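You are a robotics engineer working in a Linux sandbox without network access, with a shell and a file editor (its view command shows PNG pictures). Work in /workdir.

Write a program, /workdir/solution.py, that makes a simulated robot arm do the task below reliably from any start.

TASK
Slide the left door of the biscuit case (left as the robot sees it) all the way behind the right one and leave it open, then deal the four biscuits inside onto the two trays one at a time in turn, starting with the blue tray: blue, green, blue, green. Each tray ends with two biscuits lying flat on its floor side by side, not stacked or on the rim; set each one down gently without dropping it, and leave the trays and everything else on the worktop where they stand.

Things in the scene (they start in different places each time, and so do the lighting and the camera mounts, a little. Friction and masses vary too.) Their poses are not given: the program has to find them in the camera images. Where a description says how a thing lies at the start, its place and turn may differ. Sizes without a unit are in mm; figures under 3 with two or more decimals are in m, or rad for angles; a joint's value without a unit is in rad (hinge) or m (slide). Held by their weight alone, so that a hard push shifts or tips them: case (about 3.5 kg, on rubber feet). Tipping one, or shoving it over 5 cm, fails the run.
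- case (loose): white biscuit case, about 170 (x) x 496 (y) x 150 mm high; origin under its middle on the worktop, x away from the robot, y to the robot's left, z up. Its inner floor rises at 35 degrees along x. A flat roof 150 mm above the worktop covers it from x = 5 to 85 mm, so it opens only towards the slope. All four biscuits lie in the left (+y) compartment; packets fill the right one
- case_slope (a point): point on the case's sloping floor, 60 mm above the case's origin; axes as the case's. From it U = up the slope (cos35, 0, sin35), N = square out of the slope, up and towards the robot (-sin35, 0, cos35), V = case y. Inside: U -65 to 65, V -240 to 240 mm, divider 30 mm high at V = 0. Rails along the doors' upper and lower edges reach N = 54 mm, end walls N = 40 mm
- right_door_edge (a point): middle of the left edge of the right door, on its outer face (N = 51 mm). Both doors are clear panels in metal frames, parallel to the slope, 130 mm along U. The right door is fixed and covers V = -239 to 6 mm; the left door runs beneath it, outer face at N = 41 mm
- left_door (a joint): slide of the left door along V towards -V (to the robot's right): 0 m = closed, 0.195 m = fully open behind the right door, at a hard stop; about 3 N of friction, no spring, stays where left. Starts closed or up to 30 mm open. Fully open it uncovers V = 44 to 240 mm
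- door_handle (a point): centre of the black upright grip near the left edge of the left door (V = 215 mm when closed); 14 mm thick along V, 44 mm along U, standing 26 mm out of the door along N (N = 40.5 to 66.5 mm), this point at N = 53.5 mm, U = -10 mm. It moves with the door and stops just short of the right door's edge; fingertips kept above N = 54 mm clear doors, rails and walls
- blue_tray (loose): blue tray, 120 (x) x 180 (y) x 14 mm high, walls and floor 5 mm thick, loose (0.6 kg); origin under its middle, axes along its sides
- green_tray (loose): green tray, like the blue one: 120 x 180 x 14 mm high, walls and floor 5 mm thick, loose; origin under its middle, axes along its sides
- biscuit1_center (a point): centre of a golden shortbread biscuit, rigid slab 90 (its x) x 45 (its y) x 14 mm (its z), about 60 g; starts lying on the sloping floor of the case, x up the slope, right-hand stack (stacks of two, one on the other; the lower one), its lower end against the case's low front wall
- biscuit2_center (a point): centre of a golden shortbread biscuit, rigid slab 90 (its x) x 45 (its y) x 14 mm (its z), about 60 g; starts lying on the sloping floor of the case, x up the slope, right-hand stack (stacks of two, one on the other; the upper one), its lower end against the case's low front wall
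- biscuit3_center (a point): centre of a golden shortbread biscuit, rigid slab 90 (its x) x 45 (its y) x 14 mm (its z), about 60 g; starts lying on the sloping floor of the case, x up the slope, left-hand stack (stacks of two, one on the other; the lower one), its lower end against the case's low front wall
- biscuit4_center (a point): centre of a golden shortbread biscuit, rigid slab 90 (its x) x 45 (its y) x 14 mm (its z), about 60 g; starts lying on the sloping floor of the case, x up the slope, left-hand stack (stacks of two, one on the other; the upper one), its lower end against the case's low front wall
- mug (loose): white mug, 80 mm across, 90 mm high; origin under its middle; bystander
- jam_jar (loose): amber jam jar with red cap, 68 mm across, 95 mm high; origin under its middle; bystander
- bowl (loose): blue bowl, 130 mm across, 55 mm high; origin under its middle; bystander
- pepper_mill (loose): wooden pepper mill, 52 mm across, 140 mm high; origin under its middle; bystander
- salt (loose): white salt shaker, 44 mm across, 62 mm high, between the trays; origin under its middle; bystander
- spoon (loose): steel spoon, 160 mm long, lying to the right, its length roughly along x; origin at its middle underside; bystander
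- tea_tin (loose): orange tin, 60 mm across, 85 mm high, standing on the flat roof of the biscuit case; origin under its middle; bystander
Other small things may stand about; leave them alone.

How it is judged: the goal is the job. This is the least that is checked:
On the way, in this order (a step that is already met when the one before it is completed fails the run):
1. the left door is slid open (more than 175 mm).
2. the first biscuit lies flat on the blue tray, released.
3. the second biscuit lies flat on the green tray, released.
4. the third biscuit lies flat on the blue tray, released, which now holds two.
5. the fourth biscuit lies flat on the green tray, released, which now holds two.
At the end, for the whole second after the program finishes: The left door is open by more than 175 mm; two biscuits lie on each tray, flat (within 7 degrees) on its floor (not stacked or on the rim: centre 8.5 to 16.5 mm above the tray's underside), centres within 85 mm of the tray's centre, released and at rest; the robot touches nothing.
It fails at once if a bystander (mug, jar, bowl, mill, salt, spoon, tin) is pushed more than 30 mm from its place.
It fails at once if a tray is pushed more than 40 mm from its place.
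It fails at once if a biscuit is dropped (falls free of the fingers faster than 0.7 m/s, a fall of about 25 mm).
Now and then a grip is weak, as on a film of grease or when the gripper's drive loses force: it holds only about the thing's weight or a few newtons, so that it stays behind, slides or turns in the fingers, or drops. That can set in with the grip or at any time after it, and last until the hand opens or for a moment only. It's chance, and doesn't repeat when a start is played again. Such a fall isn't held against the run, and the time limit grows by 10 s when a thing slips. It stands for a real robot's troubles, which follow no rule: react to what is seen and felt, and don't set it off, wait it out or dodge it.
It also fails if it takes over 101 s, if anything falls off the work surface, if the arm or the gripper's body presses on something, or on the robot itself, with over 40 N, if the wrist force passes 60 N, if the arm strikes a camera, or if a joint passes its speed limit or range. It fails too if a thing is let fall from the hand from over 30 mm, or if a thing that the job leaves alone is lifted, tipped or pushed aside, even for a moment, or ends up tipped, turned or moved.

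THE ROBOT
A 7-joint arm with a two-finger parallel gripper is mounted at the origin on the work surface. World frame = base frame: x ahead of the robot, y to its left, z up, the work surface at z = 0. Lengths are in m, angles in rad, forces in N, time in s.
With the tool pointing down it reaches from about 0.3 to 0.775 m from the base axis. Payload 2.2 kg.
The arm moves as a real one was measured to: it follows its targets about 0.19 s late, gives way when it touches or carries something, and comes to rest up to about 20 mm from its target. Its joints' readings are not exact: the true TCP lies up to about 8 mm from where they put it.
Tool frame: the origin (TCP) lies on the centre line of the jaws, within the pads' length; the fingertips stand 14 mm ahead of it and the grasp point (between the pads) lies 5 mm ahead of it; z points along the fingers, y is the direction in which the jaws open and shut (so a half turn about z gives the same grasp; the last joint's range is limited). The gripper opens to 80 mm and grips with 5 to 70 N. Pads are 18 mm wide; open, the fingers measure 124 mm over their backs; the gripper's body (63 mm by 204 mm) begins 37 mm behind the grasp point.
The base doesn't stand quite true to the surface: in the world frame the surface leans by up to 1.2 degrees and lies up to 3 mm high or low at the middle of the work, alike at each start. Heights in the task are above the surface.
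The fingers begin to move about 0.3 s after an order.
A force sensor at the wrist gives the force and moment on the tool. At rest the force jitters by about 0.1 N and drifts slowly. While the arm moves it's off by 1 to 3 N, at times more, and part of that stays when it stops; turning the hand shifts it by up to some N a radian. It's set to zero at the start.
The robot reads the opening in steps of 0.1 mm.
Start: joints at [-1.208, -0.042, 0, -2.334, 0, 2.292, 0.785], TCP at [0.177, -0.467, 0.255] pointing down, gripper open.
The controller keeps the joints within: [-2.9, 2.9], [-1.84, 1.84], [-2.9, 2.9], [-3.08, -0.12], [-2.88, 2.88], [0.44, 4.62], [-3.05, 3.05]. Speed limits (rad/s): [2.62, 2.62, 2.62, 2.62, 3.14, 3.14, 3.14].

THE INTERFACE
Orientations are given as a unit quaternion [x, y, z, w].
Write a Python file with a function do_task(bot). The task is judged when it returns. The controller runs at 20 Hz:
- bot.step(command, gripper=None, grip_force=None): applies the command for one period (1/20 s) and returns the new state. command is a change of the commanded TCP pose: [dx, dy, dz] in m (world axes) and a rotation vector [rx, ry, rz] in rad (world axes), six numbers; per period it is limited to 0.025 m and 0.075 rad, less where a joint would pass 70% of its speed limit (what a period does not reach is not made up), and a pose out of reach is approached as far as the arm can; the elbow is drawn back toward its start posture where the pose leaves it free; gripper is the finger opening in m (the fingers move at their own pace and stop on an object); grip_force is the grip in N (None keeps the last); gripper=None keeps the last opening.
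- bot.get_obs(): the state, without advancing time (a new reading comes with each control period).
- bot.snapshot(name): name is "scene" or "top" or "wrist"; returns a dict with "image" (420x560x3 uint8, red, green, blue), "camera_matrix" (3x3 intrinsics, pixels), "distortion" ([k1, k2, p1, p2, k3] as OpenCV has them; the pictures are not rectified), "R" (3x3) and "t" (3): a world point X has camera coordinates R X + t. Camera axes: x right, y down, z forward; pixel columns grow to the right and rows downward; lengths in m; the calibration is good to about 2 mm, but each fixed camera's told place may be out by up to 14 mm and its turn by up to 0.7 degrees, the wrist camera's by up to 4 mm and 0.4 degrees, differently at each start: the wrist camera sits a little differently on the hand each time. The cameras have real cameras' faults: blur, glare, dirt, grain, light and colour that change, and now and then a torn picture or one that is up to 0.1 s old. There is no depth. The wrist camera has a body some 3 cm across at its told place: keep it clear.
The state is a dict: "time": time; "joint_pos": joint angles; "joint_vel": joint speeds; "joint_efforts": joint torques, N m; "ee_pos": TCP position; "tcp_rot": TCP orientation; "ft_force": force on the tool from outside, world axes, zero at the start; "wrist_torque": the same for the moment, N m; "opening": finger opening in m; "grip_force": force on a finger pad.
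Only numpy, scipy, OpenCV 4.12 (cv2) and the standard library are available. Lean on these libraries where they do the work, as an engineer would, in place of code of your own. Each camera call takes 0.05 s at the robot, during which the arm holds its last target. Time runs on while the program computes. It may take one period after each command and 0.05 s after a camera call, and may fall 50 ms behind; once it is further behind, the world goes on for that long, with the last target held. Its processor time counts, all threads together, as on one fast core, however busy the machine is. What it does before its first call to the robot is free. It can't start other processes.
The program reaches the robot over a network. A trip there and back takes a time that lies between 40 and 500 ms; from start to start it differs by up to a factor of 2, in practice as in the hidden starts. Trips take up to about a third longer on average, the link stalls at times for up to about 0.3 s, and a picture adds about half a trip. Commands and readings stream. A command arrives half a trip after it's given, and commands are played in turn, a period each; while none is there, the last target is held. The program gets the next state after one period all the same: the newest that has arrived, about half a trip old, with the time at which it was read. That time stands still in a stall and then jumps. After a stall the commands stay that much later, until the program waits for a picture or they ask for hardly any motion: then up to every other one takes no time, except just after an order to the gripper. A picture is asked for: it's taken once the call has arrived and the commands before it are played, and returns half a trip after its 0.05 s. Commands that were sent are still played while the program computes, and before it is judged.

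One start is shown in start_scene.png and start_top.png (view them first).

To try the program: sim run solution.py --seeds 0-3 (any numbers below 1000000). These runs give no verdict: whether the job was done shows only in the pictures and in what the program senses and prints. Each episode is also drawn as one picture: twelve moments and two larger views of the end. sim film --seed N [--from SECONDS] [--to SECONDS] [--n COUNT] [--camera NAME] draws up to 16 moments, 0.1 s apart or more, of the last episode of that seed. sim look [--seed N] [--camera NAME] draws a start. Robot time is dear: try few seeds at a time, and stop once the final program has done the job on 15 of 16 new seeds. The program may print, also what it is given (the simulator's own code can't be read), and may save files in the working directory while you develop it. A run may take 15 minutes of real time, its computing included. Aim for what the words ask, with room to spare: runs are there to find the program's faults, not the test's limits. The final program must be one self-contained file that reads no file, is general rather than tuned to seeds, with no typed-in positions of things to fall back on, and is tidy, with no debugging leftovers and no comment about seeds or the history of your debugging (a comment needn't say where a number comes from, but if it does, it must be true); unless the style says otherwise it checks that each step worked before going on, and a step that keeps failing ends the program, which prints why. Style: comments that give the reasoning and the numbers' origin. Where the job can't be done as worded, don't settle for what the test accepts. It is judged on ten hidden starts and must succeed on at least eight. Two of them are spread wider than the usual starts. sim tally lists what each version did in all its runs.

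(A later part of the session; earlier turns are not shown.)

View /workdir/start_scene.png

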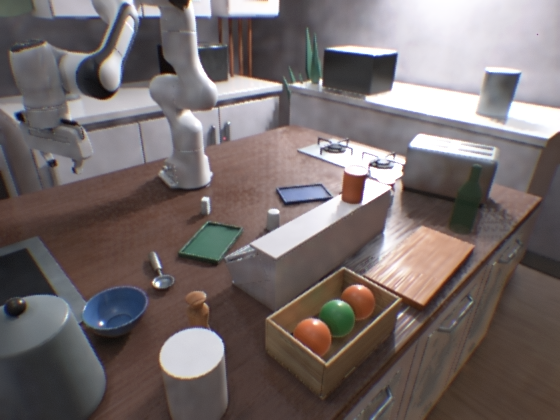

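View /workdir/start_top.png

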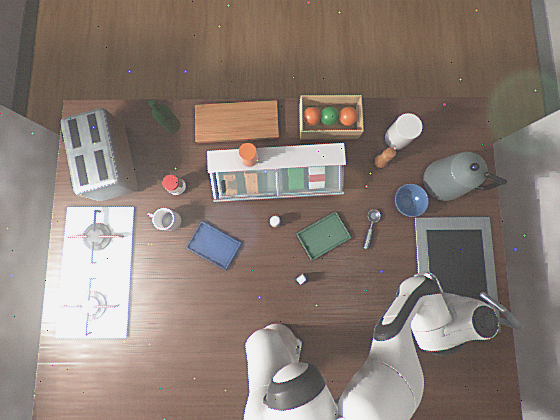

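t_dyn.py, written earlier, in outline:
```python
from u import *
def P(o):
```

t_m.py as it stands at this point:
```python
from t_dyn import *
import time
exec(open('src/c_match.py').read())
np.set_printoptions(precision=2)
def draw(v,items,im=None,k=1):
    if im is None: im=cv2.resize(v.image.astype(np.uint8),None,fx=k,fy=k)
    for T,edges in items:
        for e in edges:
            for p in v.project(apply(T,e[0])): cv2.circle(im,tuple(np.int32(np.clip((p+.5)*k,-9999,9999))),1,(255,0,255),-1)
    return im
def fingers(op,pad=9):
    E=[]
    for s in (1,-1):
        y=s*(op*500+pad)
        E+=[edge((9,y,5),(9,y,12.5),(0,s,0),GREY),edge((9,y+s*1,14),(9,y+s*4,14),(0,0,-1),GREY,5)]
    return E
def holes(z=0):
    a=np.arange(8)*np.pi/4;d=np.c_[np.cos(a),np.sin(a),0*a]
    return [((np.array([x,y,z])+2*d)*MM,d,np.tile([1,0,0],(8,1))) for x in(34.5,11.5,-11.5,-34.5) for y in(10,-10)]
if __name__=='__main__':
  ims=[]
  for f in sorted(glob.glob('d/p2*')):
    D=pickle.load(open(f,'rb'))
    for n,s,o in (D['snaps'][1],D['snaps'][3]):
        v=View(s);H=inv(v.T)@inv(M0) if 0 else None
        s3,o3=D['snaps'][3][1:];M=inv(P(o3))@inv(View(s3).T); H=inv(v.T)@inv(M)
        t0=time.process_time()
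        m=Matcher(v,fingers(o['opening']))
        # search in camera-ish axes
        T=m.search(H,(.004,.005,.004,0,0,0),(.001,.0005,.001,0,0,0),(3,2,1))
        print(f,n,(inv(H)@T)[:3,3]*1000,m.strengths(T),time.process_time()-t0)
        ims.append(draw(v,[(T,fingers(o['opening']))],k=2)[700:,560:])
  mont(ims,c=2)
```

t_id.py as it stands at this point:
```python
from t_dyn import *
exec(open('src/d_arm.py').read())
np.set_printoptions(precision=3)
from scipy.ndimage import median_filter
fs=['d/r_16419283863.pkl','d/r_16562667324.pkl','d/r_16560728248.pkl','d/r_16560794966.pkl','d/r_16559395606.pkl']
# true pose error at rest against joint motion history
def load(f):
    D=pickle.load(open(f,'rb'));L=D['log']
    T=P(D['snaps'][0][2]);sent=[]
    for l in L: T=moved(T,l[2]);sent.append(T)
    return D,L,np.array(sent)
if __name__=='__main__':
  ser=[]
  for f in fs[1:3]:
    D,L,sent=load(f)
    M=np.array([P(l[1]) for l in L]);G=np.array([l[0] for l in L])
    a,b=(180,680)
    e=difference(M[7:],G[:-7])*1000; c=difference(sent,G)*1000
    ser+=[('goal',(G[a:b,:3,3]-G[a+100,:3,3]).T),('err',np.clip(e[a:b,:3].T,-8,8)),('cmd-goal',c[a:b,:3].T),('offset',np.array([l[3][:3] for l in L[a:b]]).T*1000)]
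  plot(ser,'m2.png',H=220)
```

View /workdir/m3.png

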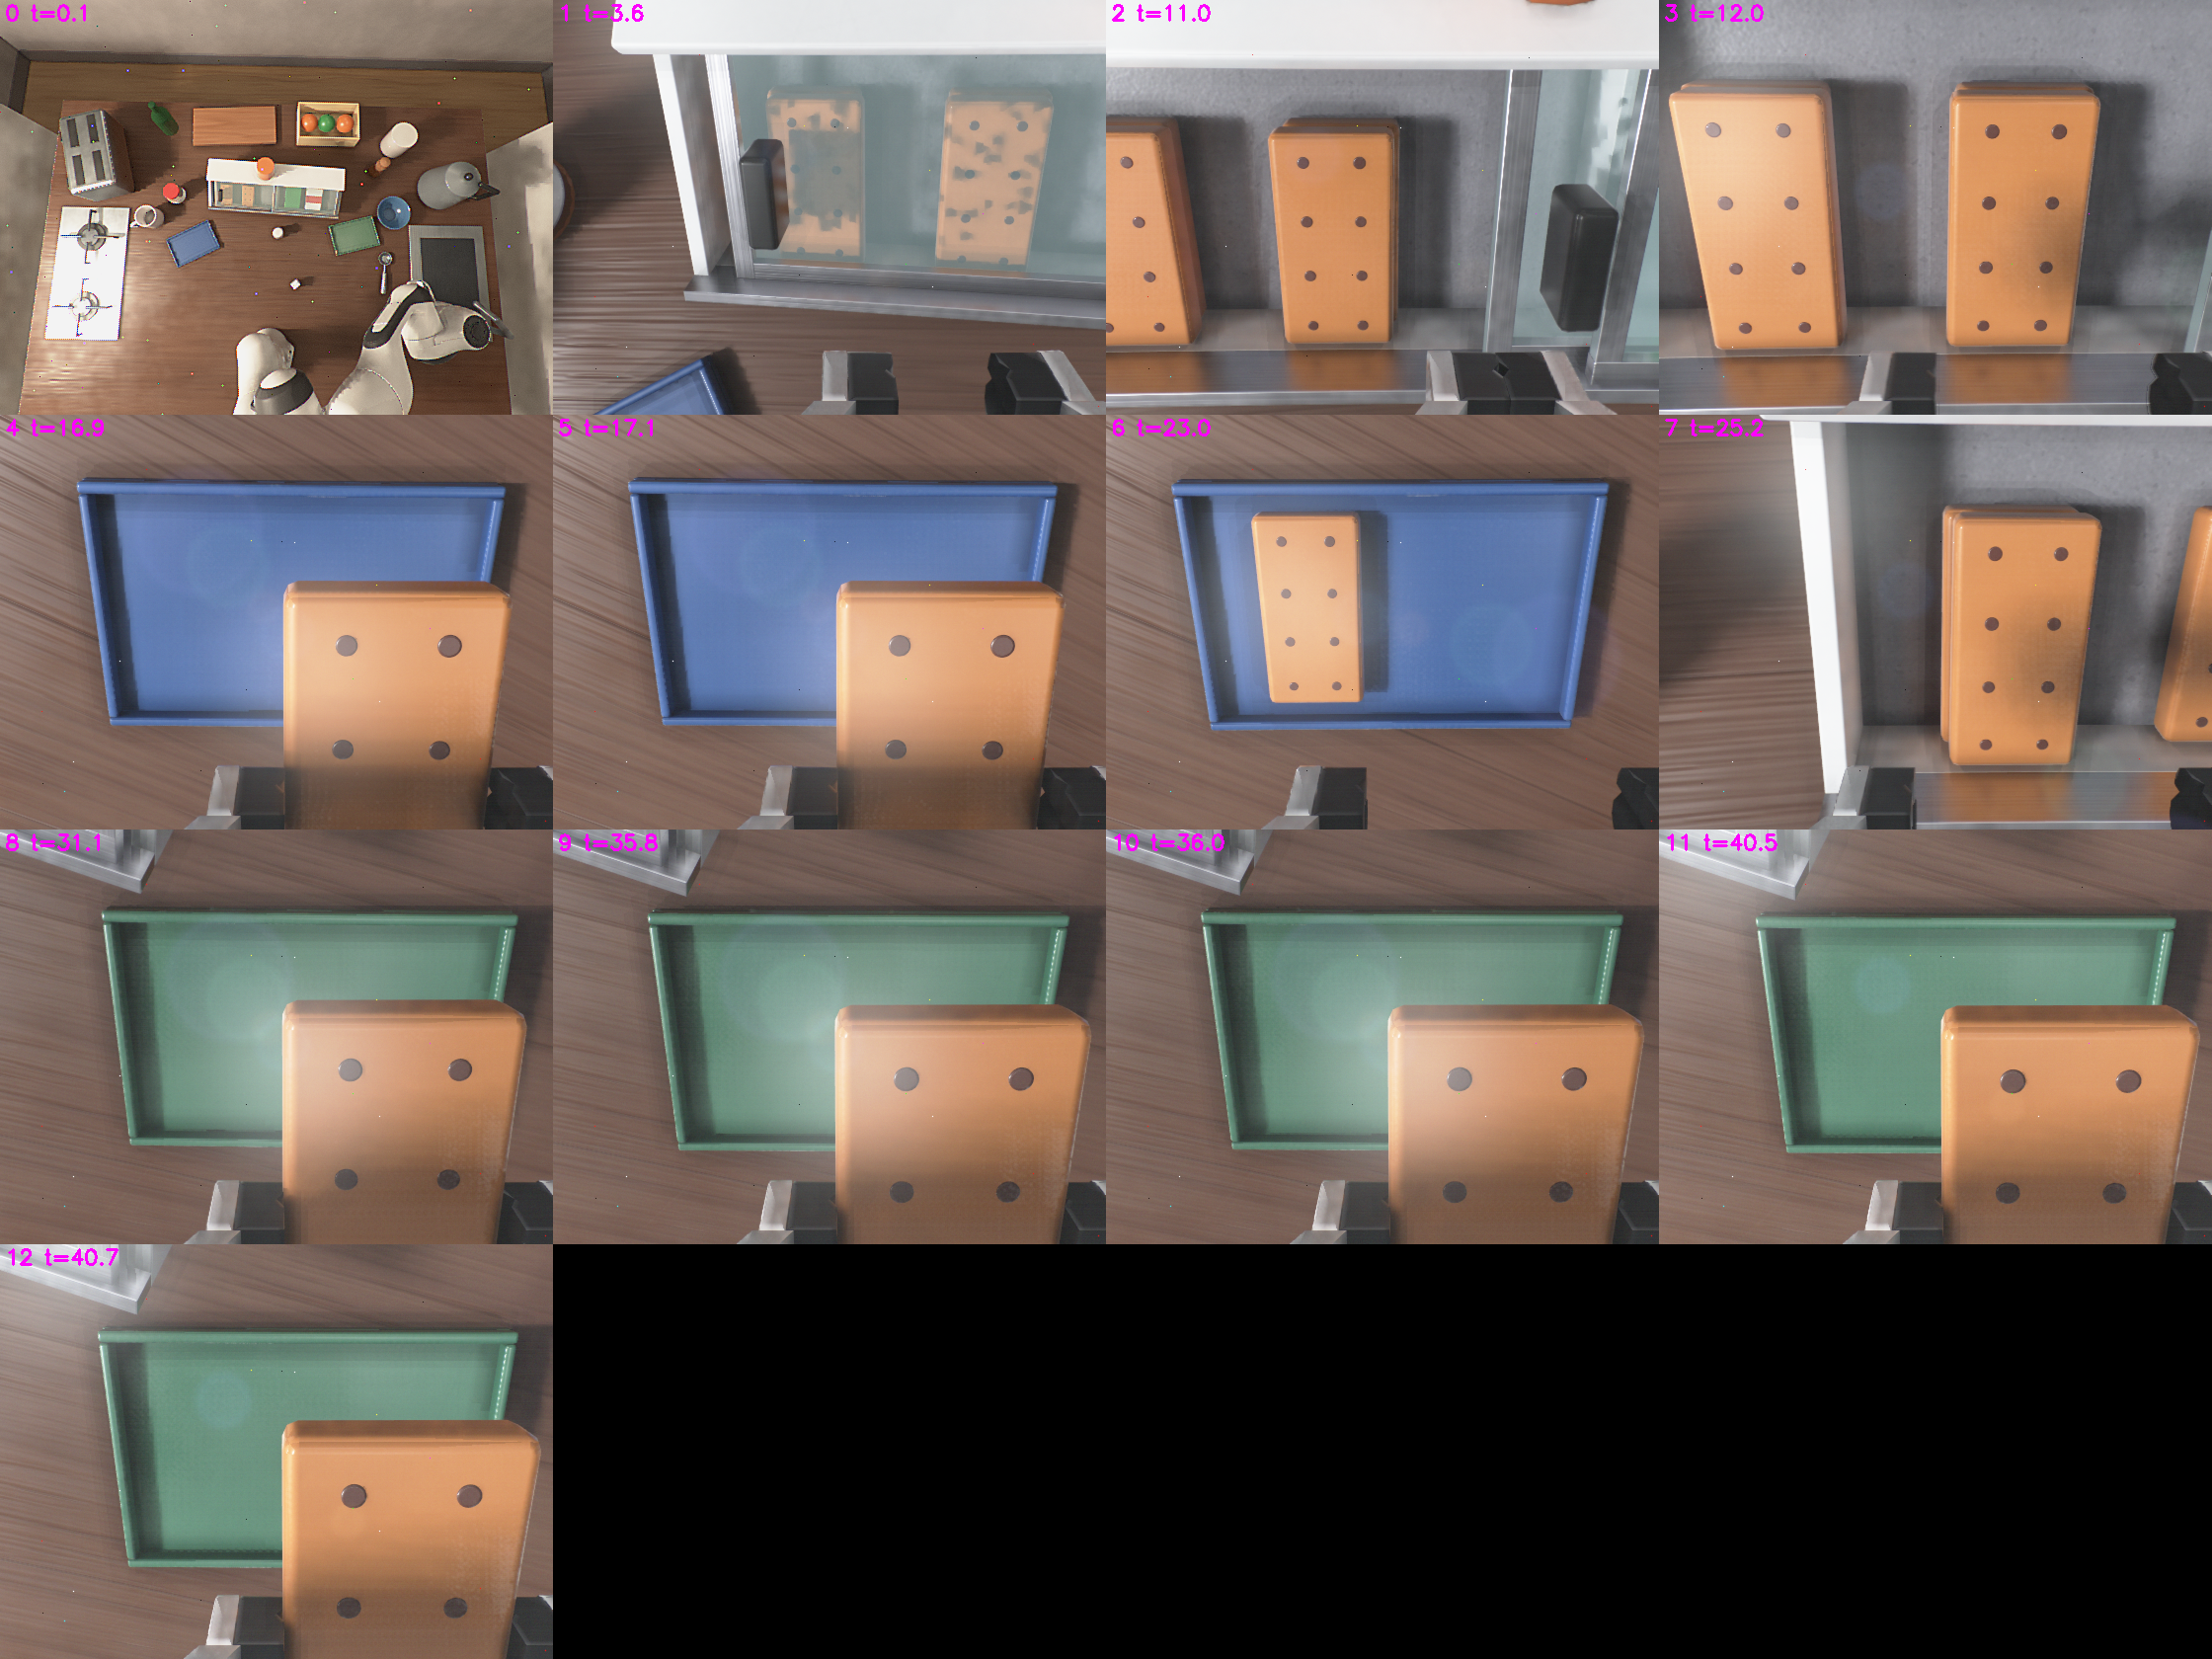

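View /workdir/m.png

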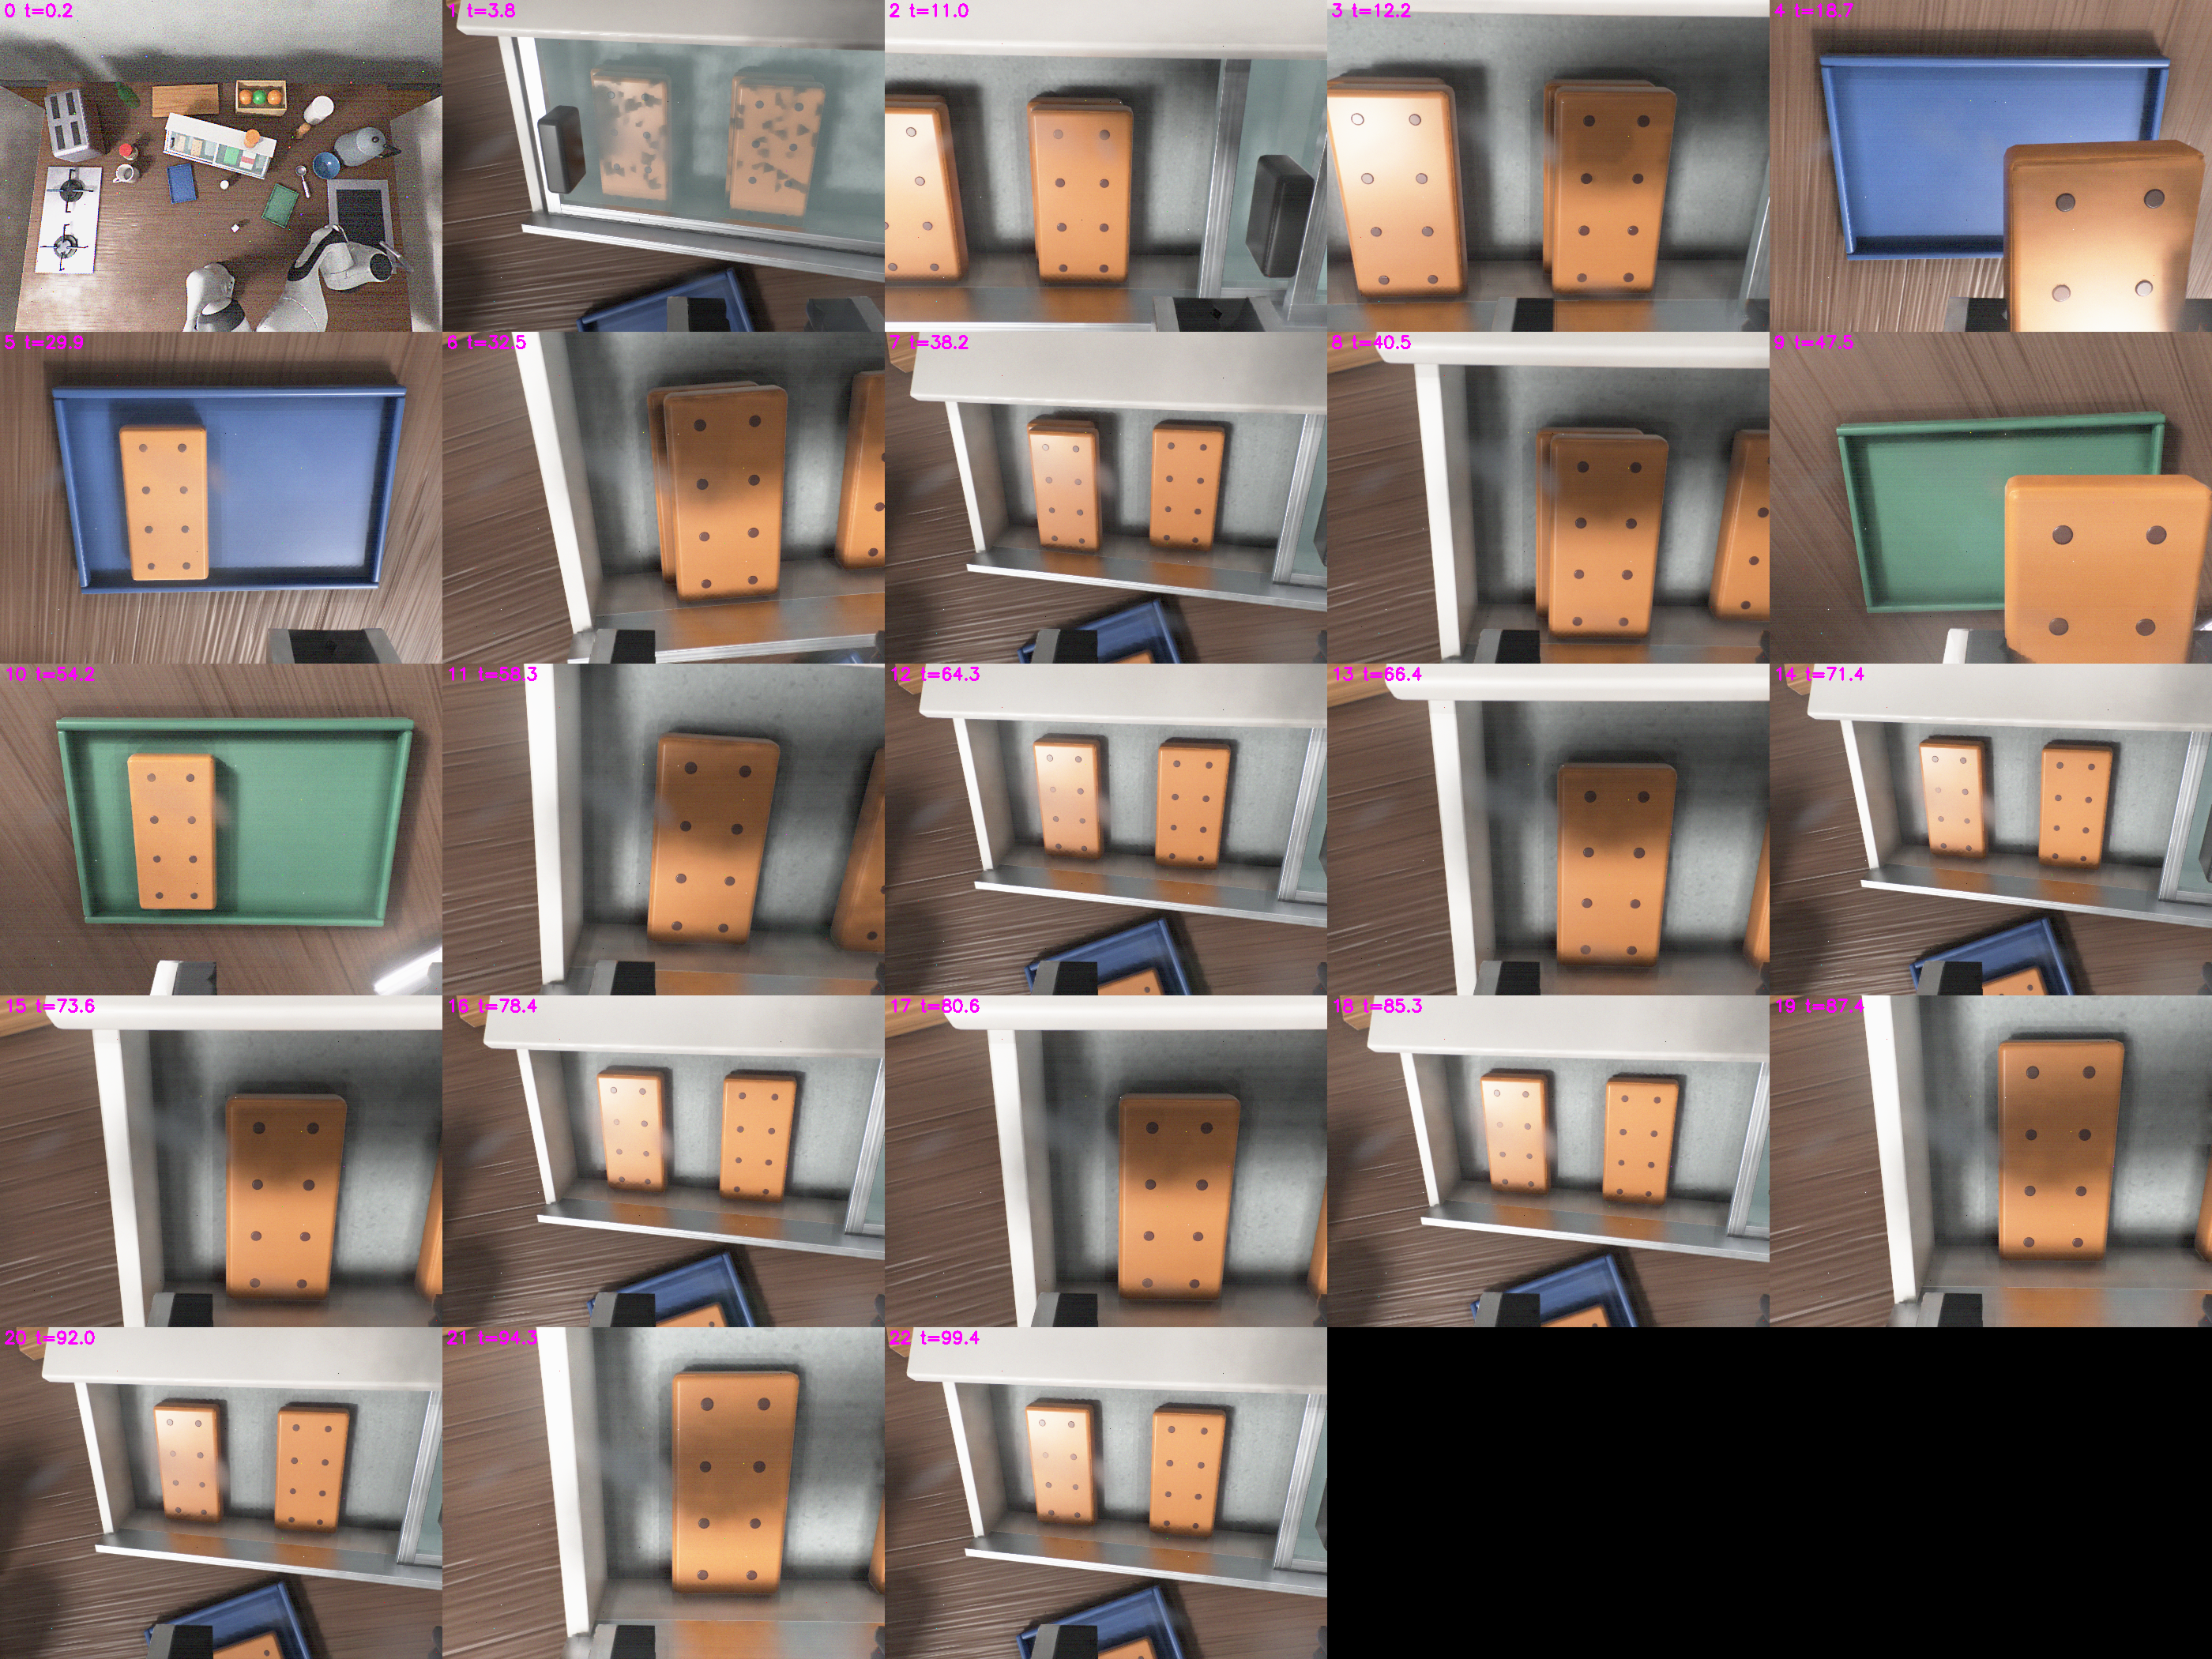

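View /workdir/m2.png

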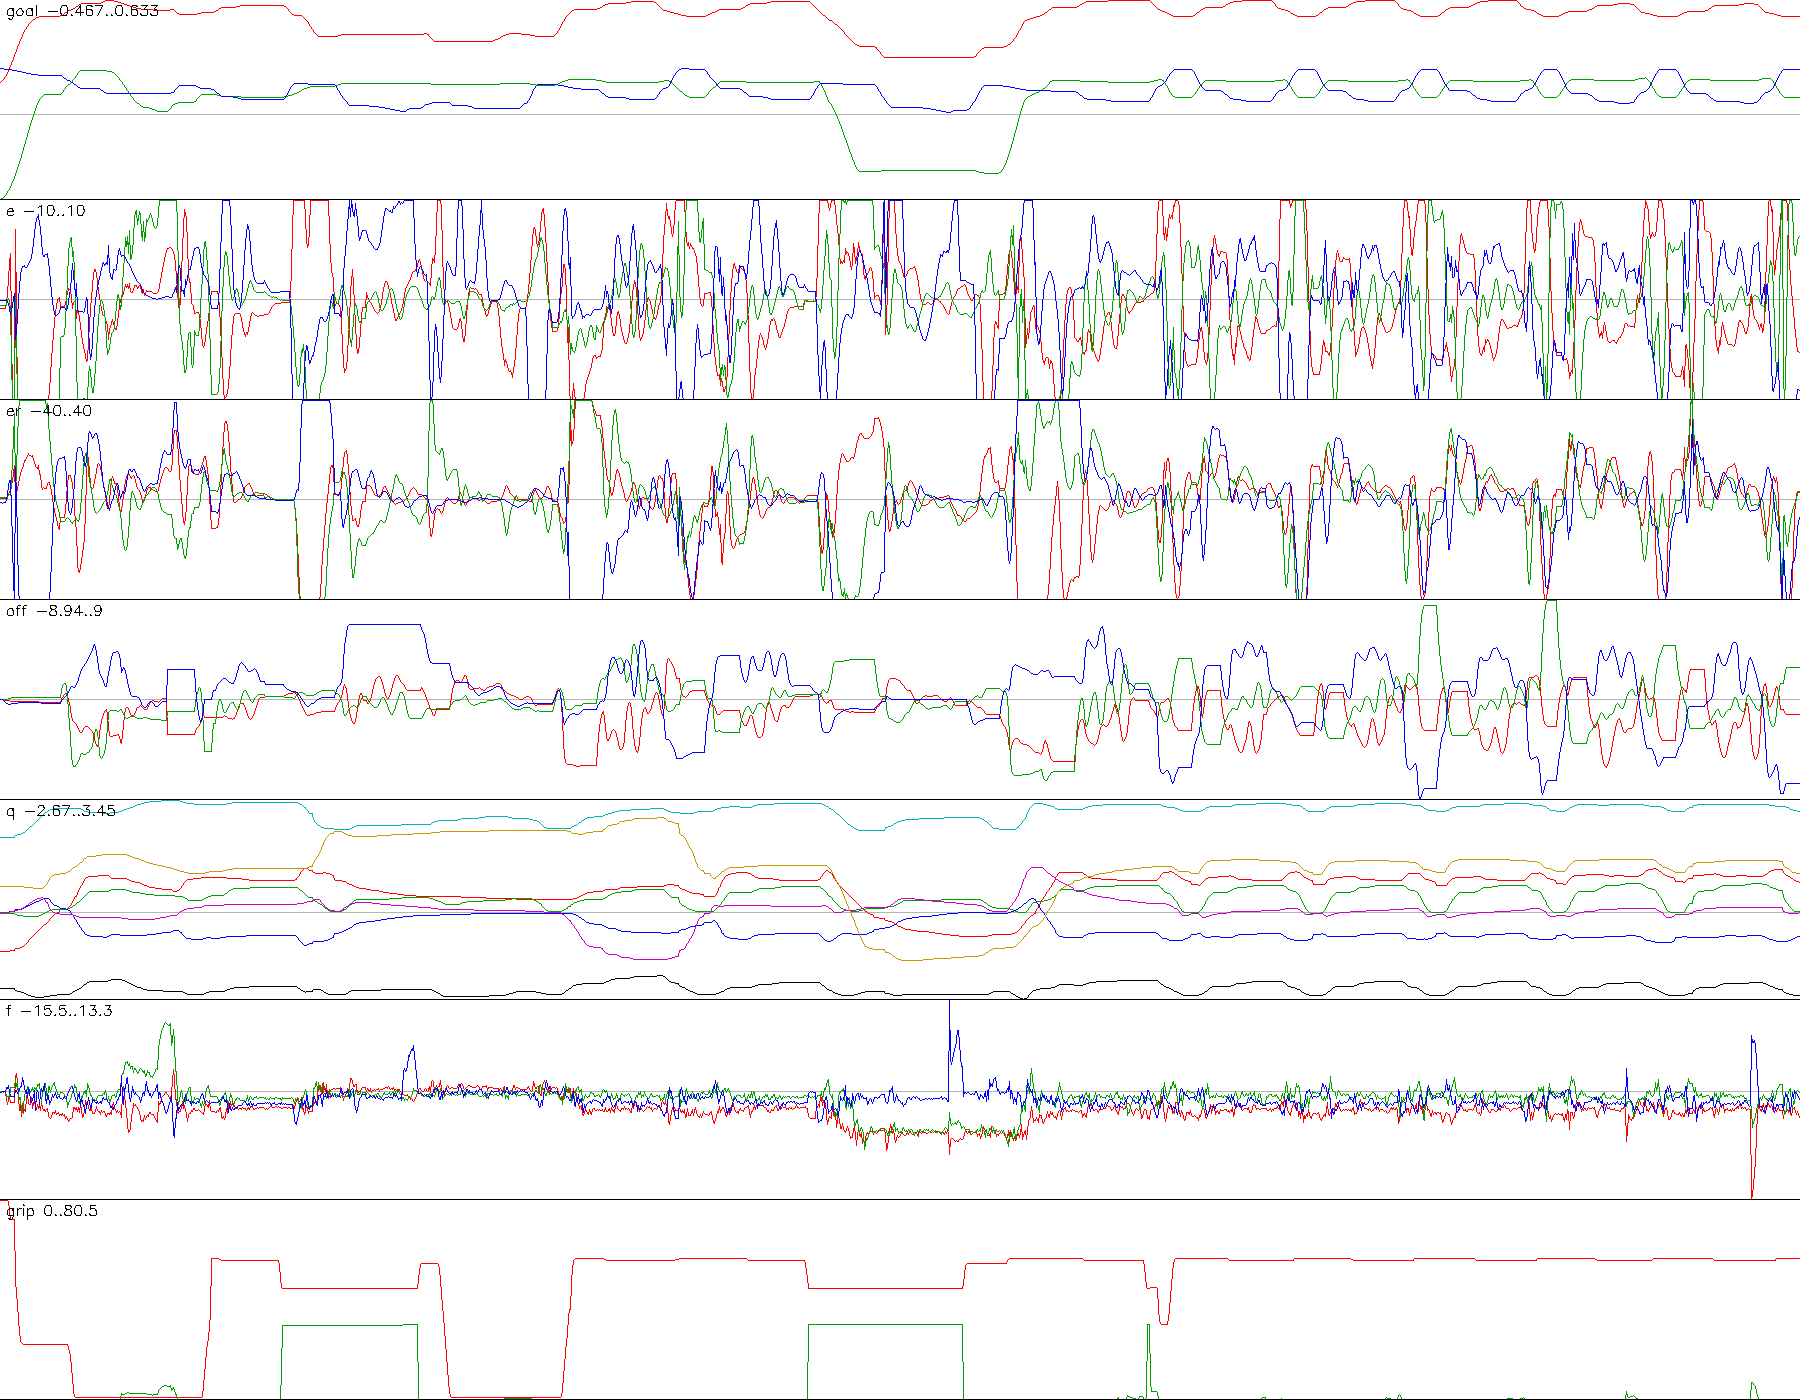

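```bash
cd /workdir; cat > t_tray.py <<'E'
from t_dyn import *
import os
exec(open('solution.py').read())
from t_m import draw
np.set_printoptions(precision=1)
# collect tray views once
if not os.path.exists('trays.pk'):
  out=[]
  for f in sorted(glob.glob('d/r_16*')):
    D=pickle.load(open(f,'rb'))
    for k,(n,s,o,sh,i) in enumerate(D['snaps']):
        H=P(o)
        if n!='wrist' or H[2,2]>-.98: continue
        v=View(s,sh);G=D['log'][i-1][0];T=G@DOWN@pose(-.008,.021,-.159)
        m=v.image[100:250,150:400].reshape(-1,3);name='blue' if np.median(m[:,2]-m[:,1])>10 else 'green'
        held=o['opening']<.048 and o['opening']>.04
        B=[] if held else [b for y in(-.034,.034) if (b:=see_biscuit(v,T@pose(0,y,.019),.05,(.01,.014,.009,0,0,.08))) is not None]
        out.append((f,k,name,s,sh,T,held,B,H))
  pickle.dump(out,open('trays.pk','wb'))
V=pickle.load(open('trays.pk','rb'))
def view(e):
    v=View(e[3],e[4])
    if e[6]:
        c=[(x,y,z) for x in(-.01,.05) for y in(-.026,.026) for z in(.003,.018)]
        v.hidden=cv2.fillConvexPoly(np.zeros(v.hidden.shape,np.uint8),cv2.convexHull(np.int32(v.project(apply(e[8],c)))),1)>0
    return v
def evaluate(fn,show=None):
    R={0:[],1:[]};ims=[]
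    for j,e in enumerate(V):
        ref=next((x[7] for x in V[j:j+3] if x[0]==e[0] and x[2]==e[2] and x[7]),None)
        v=view(e);T=fn(v,e[5],e[2])
        if T is None: print('none',e[:3]);continue
        if ref: 
            l=[difference(inv(T)@b,pose(z=.019))*1000 for b in ref];R[int(e[6])].append(np.mean(l,0)[[0,2,3,4]])
        if show and (e[0],e[1]) in show: ims.append(draw(v,[(T,outline(60,90,14,GREY,30)+outline(55,85,5,GREY,30))],k=2))
    for h in R: print(' held',h,len(R[h]),'x,z,rx,ry mean',np.mean(R[h],0),'std',np.std(R[h],0),'zrange',np.min(R[h],0)[1].round(1),np.max(R[h],0)[1].round(1))
    if ims: mont(ims,c=2)
if __name__=='__main__':
    evaluate(see_tray,[('d/r_16820663645.pkl',8),('d/r_16560728248.pkl',4),('d/r_16837801905.pkl',4),('d/r_16837801905.pkl',5)])
    for f in sorted({e[0] for e in V}):
        print(f,[(np.mean([b[:3,2] for e in V if e[0]==f and e[2]==n for b in e[7]],0)[:2]*1000).round().tolist() for n in ('blue','green') if any(e[7] for e in V if e[0]==f and e[2]==n)])
E
python3 t_tray.py; python3 - <<'E'
import pickle,numpy as np
np.set_printoptions(precision=1,suppress=True)
L=pickle.load(open('/workdir/d/r_16820663645.pkl','rb'))['log']
for l in L:
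    o=l[1]
    if 19.4<o['time']<21 or 33.3<o['time']<34.5: print(round(o['time'],2),(o['ee_pos'][2]*1000).round(1),(l[0][2,3]*1000).round(1),o['ft_force'],round(o['grip_force'],1),round(o['opening']*1000,1))
E
```

View /workdir/m.png

```text
 held 0 31 x,z,rx,ry mean [  0.3   1.9   5.6 -19.4] std [ 2.4  1.1 19.5  9.7] zrange 0.4 4.7
 held 1 29 x,z,rx,ry mean [  1.    2.3   8.6 -20.5] std [ 2.4  1.3 18.6 10.4] zrange 0.8 6.1
d/r_16419283863.pkl [[-38.0, -27.0], [-26.0, -5.0]]
d/r_16559395606.pkl [[-32.0, -8.0], [-24.0, 1.0]]
d/r_16560728248.pkl [[-31.0, -15.0], [-26.0, -5.0]]
d/r_16560794966.pkl [[-28.0, -16.0], [-28.0, -5.0]]
d/r_16562667324.pkl [[-27.0, -14.0], [-20.0, -4.0]]
d/r_16820663645.pkl [[-26.0, -27.0]]
d/r_16837801905.pkl [[-19.0, -1.0], [-20.0, -16.0]]
d/r_16840497969.pkl [[-25.0, -2.0], [-27.0, -12.0]]
d/r_16867373034.pkl [[-28.0, -11.0], [-21.0, -0.0]]
19.43 46.3 40.7 [-0.1  0.6 -0.7] 10.0 44.8
19.48 45.6 39.7 [ 0.1  0.2 -0.4] 10.0 44.8
19.52 44.9 38.6 [ 0.2  0.2 -0.6] 10.0 44.8
19.58 43.9 37.6 [ 0.3  0.4 -0.4] 10.0 44.8
19.62 43.2 36.5 [ 0.1  0.2 -0.5] 10.0 44.8
19.68 42.3 35.4 [ 0.3  0.1 -0.4] 10.0 44.8
19.73 41.4 34.3 [ 0.7  0.4 -0.6] 10.0 44.8
19.78 40.3 33.2 [ 0.3  0.3 -0.5] 10.0 44.8
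19.83 39.3 32.1 [ 0.8  0.7 -0.6] 10.0 44.8
19.88 38.5 31.0 [ 0.5  0.4 -0.4] 10.0 44.7
19.93 37.4 29.9 [0.3 0.4 0.9] 10.0 44.7
19.98 36.9 28.9 [0.  0.3 0.8] 10.0 44.8
20.03 36.3 27.8 [0.5 0.2 1. ] 10.0 44.8
20.07 35.9 26.8 [0.5 0.3 1.3] 10.0 44.8
20.12 35.3 25.8 [0.2 0.2 1. ] 10.0 44.8
20.18 34.6 24.8 [0.3 0.4 0.9] 10.0 44.8
20.23 33.7 23.8 [-0.   0.6  1.2] 10.0 44.8
20.28 32.5 22.9 [0.3 0.2 1.1] 10.0 44.8
20.33 31.5 22.0 [0.4 0.5 1.1] 10.0 44.8
20.38 30.3 21.2 [-0.   0.4  0.7] 10.0 45.0
20.43 29.4 20.4 [0.2 0.1 0.6] 10.0 45.0
20.48 28.1 19.6 [0.3 0.2 0.9] 10.0 45.0
20.53 27.1 18.9 [0.3 0.3 1.1] 10.0 45.0
20.54 26.9 18.3 [-1.3 -0.8  7.3] 14.0 45.0
20.62 27.0 19.8 [0.5 0.4 4.4] 10.6 45.0
20.68 27.0 22.7 [0.2 0.3 5.1] 10.3 45.0
20.73 27.0 24.8 [-0.2  0.2  4.8] 10.1 45.0
20.77 27.0 24.9 [-0.2  0.1  5.1] 10.1 45.0
20.83 27.0 24.9 [0.1 0.2 4.7] 9.9 45.0
20.88 27.1 24.9 [0.1 0.3 3.3] 9.7 45.0
20.93 27.1 24.9 [0.  0.3 3.5] 10.0 45.0
20.98 27.1 24.9 [0.1 0.3 3.3] 9.9 45.0
33.33 29.8 21.3 [ 0.4  0.4 -0.4] 23.3 44.8
33.4 29.5 20.3 [ 0.2  0.3 -0.4] 23.3 44.8
33.45 29.3 19.2 [ 0.4  0.4 -0.3] 23.3 44.8
33.5 28.9 18.1 [ 0.4  0.1 -0.4] 23.3 44.8
33.54 28.5 17.0 [ 0.3  0.2 -0.6] 23.3 44.8
33.6 27.7 15.9 [ 0.3  0.4 -0.2] 23.3 44.8
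33.64 27.1 14.8 [ 0.1  0.3 -0.4] 23.3 44.8
33.69 26.2 13.7 [ 0.4  0.7 -0.4] 23.3 44.8
33.75 25.0 12.6 [ 0.2  0.4 -0.2] 23.3 44.8
33.8 24.2 11.5 [-0.1  1.   2.2] 23.3 44.8
33.85 23.9 13.3 [-0.2  0.7  2.4] 23.3 44.8
33.89 23.7 17.8 [-0.1  0.7  2.6] 23.3 44.8
33.94 23.5 24.2 [0.1 0.8 2.4] 23.3 44.8
33.99 23.2 31.5 [0.2 0.8 2.8] 23.3 44.8
34.04 22.8 38.9 [0.8 0.6 2.7] 23.3 44.8
34.1 22.2 46.4 [0.7 0.4 2.7] 23.3 44.8
34.13 21.8 55.2 [0.8 0.4 2.3] 23.3 44.8
34.18 21.0 63.8 [0.8 0.4 2.6] 23.3 44.8
34.25 20.8 72.9 [0.7 0.3 2.6] 22.1 44.8
34.29 20.9 83.6 [0.5 0.5 0.8] 22.6 44.8
34.34 20.9 95.5 [ 0.1  0.7 -0.1] 23.0 44.8
34.4 21.4 107.9 [ 0.3  0.2 -1.1] 23.2 44.8
34.43 22.2 120.5 [ 0.1 -0.3 -1.5] 23.2 44.8
```

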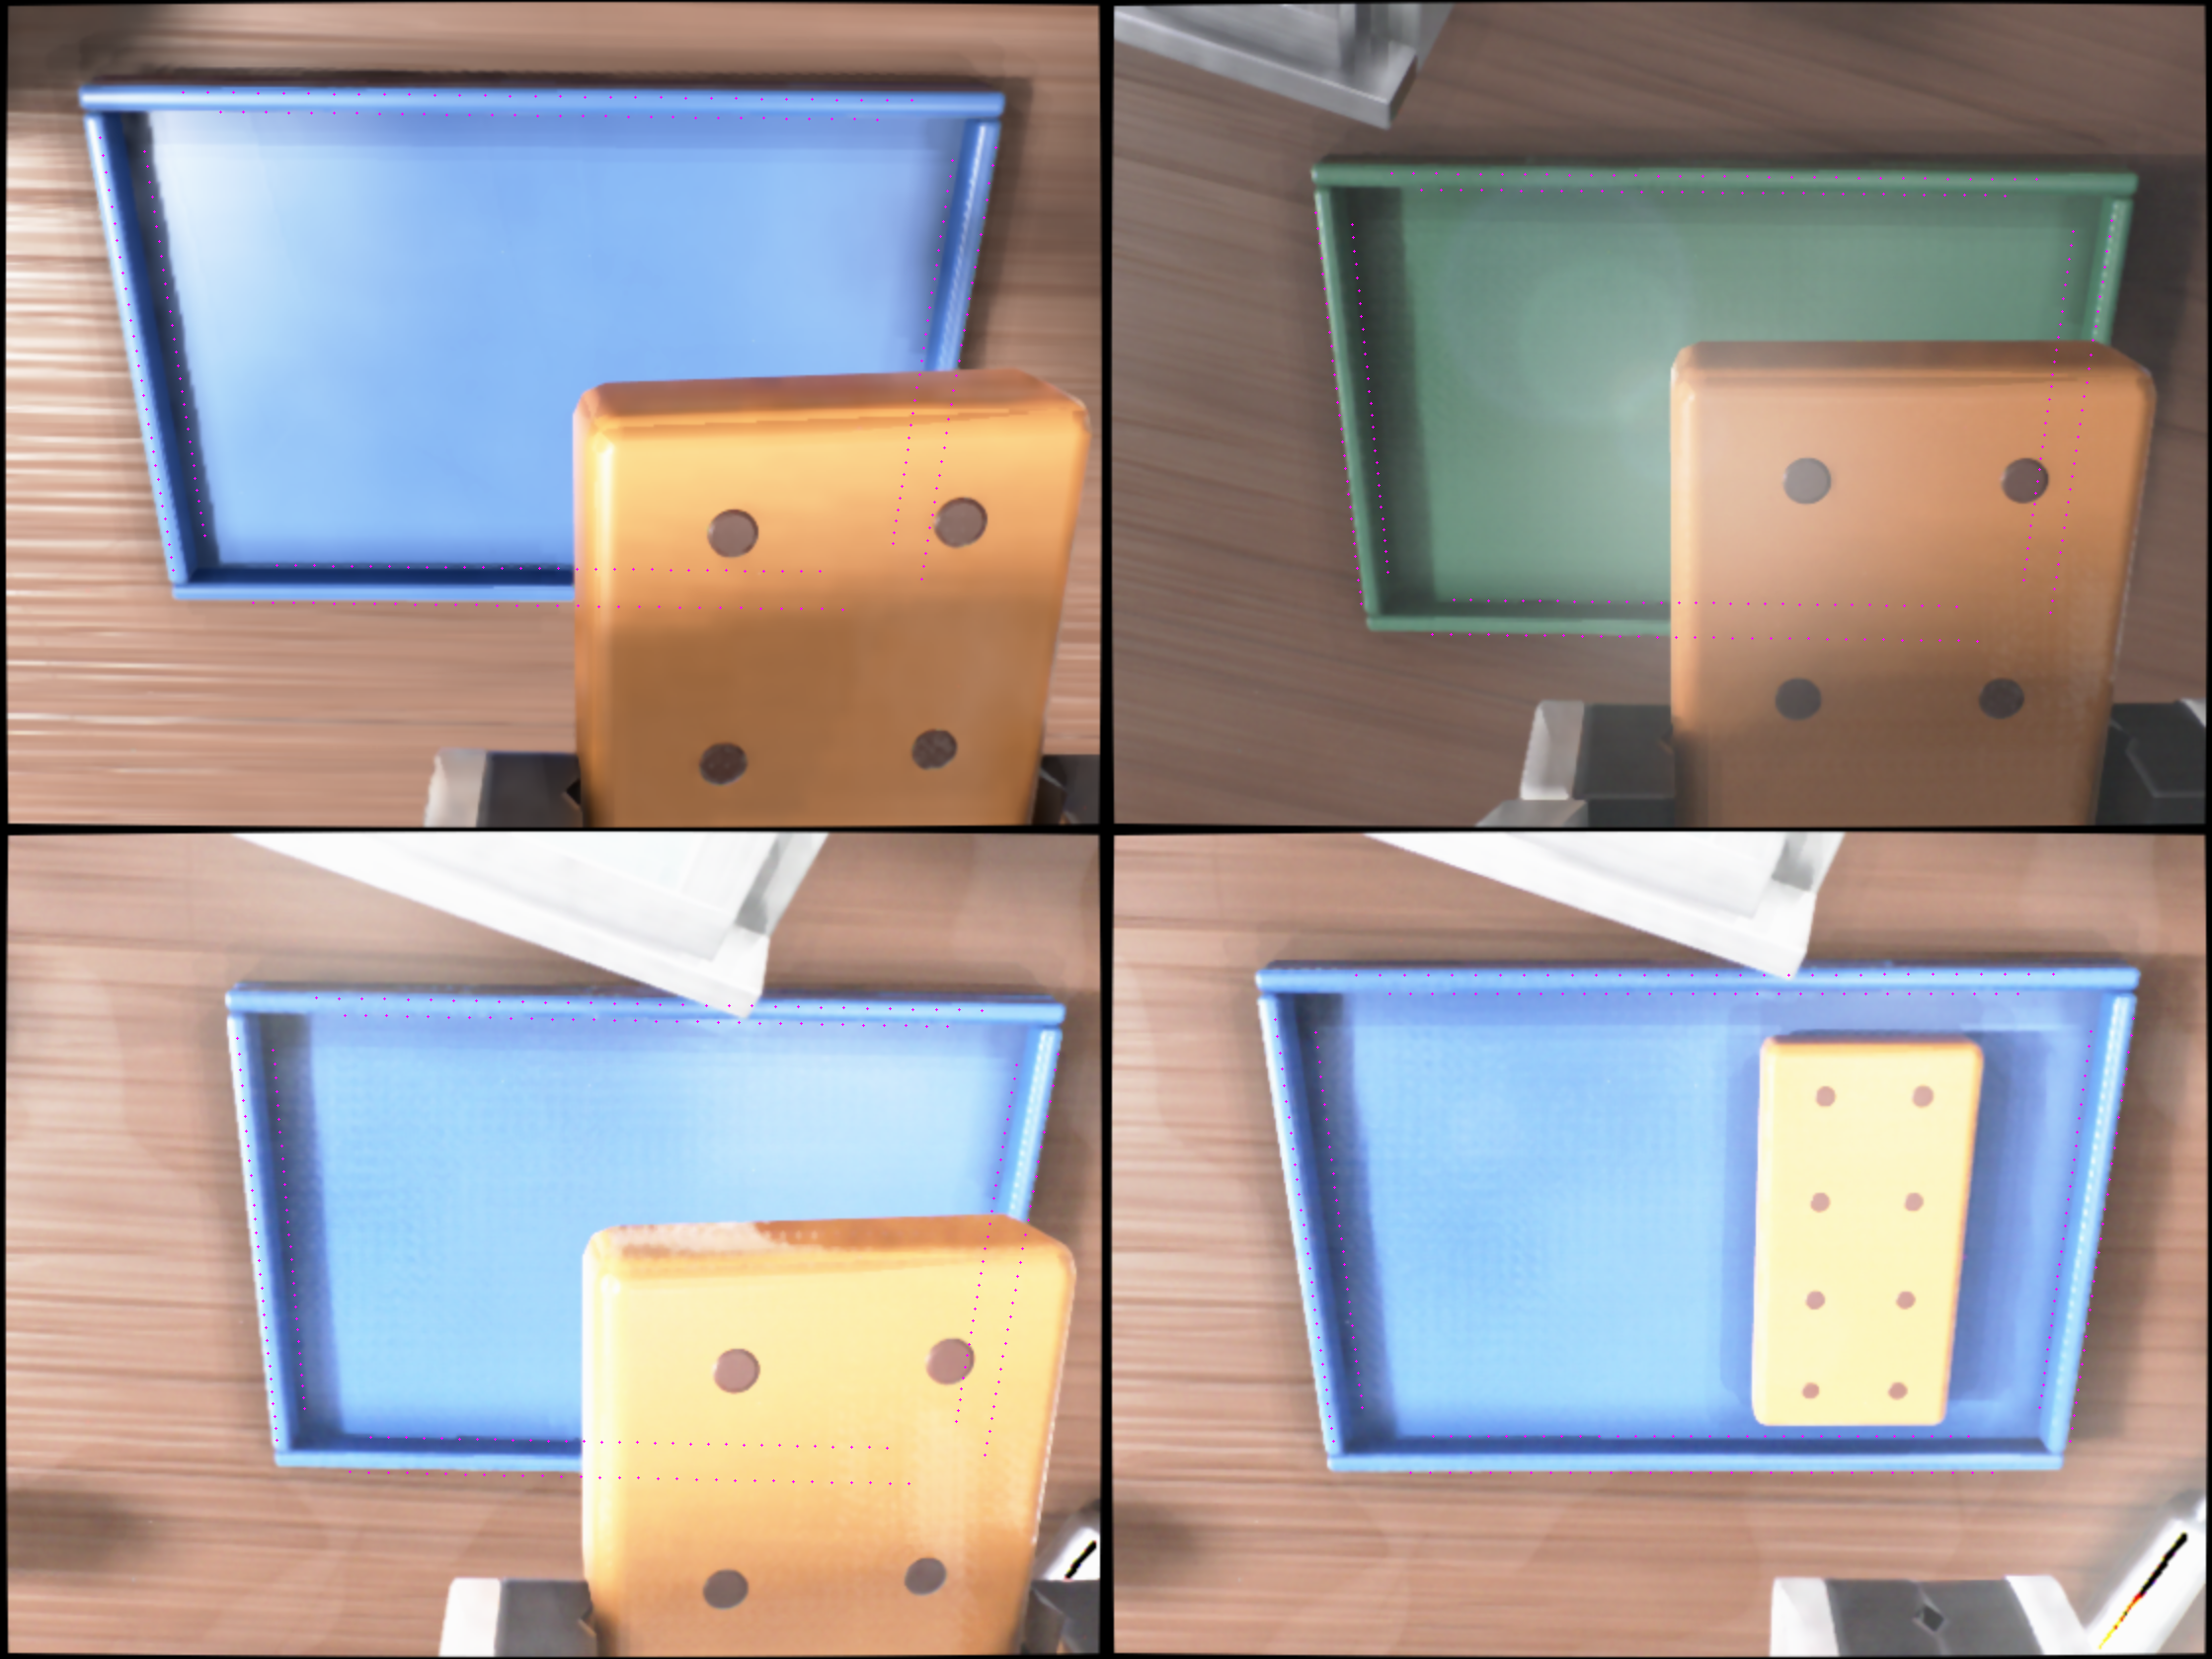

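```bash
cd /workdir; cat > t_tray2.py <<'E'
from t_tray import *
def mk(lean,free,col=None,shrink=0,zs=(1,13),widths=(6,3,1)):
    def fn(view,tray,name):
        tray=pose(*tray[:3,3],rz=yaw_of(tray))
        if lean: tray=moved(tray,np.array([0,0,0,.009,-.024,0]))
        x,y,_=apply(inv(tray),view.eye)/MM;edges=[];c=(col or TRAY_COLOUR)[name]
        for s in (1,-1):
            zx,zy=(zs[0] if s*x>60 else zs[1]),(zs[0] if s*y>90 else zs[1]);a,b=(60-shrink)*s,(90-shrink)*s
            edges+=[edge((a,-85,zx),(a,85,zx),(-s,0,0),c,24),edge((-56,b,zy),(56,b,zy),(0,-s,0),c,24)]
        m=Matcher(view,edges)
        T=m.search(tray,(.024,.024,.012,0,0,.06),(.003,.003,.004,0,0,.03),widths)
        if free: T=m.search(T,(0,0,.002,.03,.03,0),(.001,.001,.002,.015,.015,.005),(2,1))
        return T
    return fn
C2={'blue':(-1,0,1),'green':(-1,1,0)}
C3={'blue':(-1,.5,.7),'green':(-1,1.2,0)}
for n,f in [('lean',mk(1,0)),('free',mk(0,1)),('both',mk(1,1)),('lean C2',mk(1,0,C2)),('lean C3',mk(1,0,C3)),('C3 shrink',mk(1,0,C3,.6)),('C3 z',mk(1,0,C3,.3,(8,12))),('C3 z free',mk(0,1,C3,.3,(8,12)))]:
    print(n);evaluate(f)
E
python3 t_tray2.py; python3 - <<'E'
import pickle,numpy as np,glob
for f in sorted(glob.glob('/workdir/d/r_16*')):
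    L=pickle.load(open(f,'rb'))['log'];g=np.array([l[1]['grip_force'] for l in L]);op=np.array([l[1]['opening'] for l in L])
    h=(abs(op-.045)<.0006)&(g>.5);e=np.flatnonzero(np.diff(np.r_[0,h,0]))
    print(f,[(g[a:b][[1,3,min(8,b-a-1),(b-a)//2,-2]].round().astype(int).tolist()) for a,b in zip(e[::2],e[1::2]) if b-a>5 and np.percentile(g[a:b],10)<29])
E
```

```text
lean
 held 0 31 x,z,rx,ry mean [ 0.5  1.4  0.6 -5.7] std [2.5 0.9 9.2 7.5] zrange 0.1 3.7
 held 1 29 x,z,rx,ry mean [ 1.3  1.8  1.4 -6.6] std [2.7 1.  9.8 6.8] zrange 0.2 4.3
free
 held 0 31 x,z,rx,ry mean [1.1 1.2 0.9 9.1] std [ 2.7  0.7  3.8 13.5] zrange 0.1 3.3
 held 1 29 x,z,rx,ry mean [1.5 1.8 4.6 2.1] std [ 2.6  0.8 15.2 10.4] zrange 0.5 3.4
both
 held 0 31 x,z,rx,ry mean [1.2 1.3 1.1 8.3] std [ 2.7  0.7  4.7 12.7] zrange 0.1 3.2
 held 1 29 x,z,rx,ry mean [1.6 1.6 4.  5.1] std [ 2.7  0.7 12.  11.4] zrange 0.2 3.3
lean C2
 held 0 31 x,z,rx,ry mean [ 0.5  1.3  0.6 -5.7] std [2.4 0.7 9.2 7.5] zrange 0.4 3.5
 held 1 29 x,z,rx,ry mean [ 1.3  1.7  1.4 -6.6] std [2.8 1.  9.8 6.8] zrange 0.2 4.3
lean C3
 held 0 31 x,z,rx,ry mean [ 0.4  1.2  0.6 -5.7] std [2.7 0.6 9.2 7.5] zrange 0.4 3.1
 held 1 29 x,z,rx,ry mean [ 1.3  1.7  1.4 -6.6] std [2.8 1.  9.8 6.8] zrange 0.3 4.3
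C3 shrink
 held 0 31 x,z,rx,ry mean [-0.1 -0.4  0.6 -5.7] std [2.6 0.6 9.2 7.5] zrange -1.4 1.3
 held 1 29 x,z,rx,ry mean [ 0.5 -0.1  1.4 -6.6] std [2.7 0.8 9.8 6.8] zrange -1.5 2.1
C3 z
 held 0 31 x,z,rx,ry mean [ 0.1 -0.7  0.6 -5.7] std [2.5 0.4 9.2 7.5] zrange -1.6 0.4
 held 1 29 x,z,rx,ry mean [ 0.1 -0.8  1.4 -6.6] std [2.9 0.8 9.8 6.8] zrange -4.0 0.5
C3 z free
 held 0 31 x,z,rx,ry mean [-0.  -0.9  1.5 -3.8] std [ 2.9  0.4  4.6 10.8] zrange -1.7 0.1
 held 1 29 x,z,rx,ry mean [ 0.1 -0.7  2.6 -8.1] std [ 2.8  0.6 15.3  8.6] zrange -1.9 0.4
/workdir/d/r_16419283863.pkl []
/workdir/d/r_16559395606.pkl []
/workdir/d/r_16560728248.pkl []
/workdir/d/r_16560794966.pkl []
/workdir/d/r_16562667324.pkl []
/workdir/d/r_16820663645.pkl [[30, 30, 30, 10, 10], [30, 30, 30, 23, 23]]
/workdir/d/r_16837801905.pkl []
/workdir/d/r_16840497969.pkl []
/workdir/d/r_16867373034.pkl [[30, 30, 3, 3, 3]]
```

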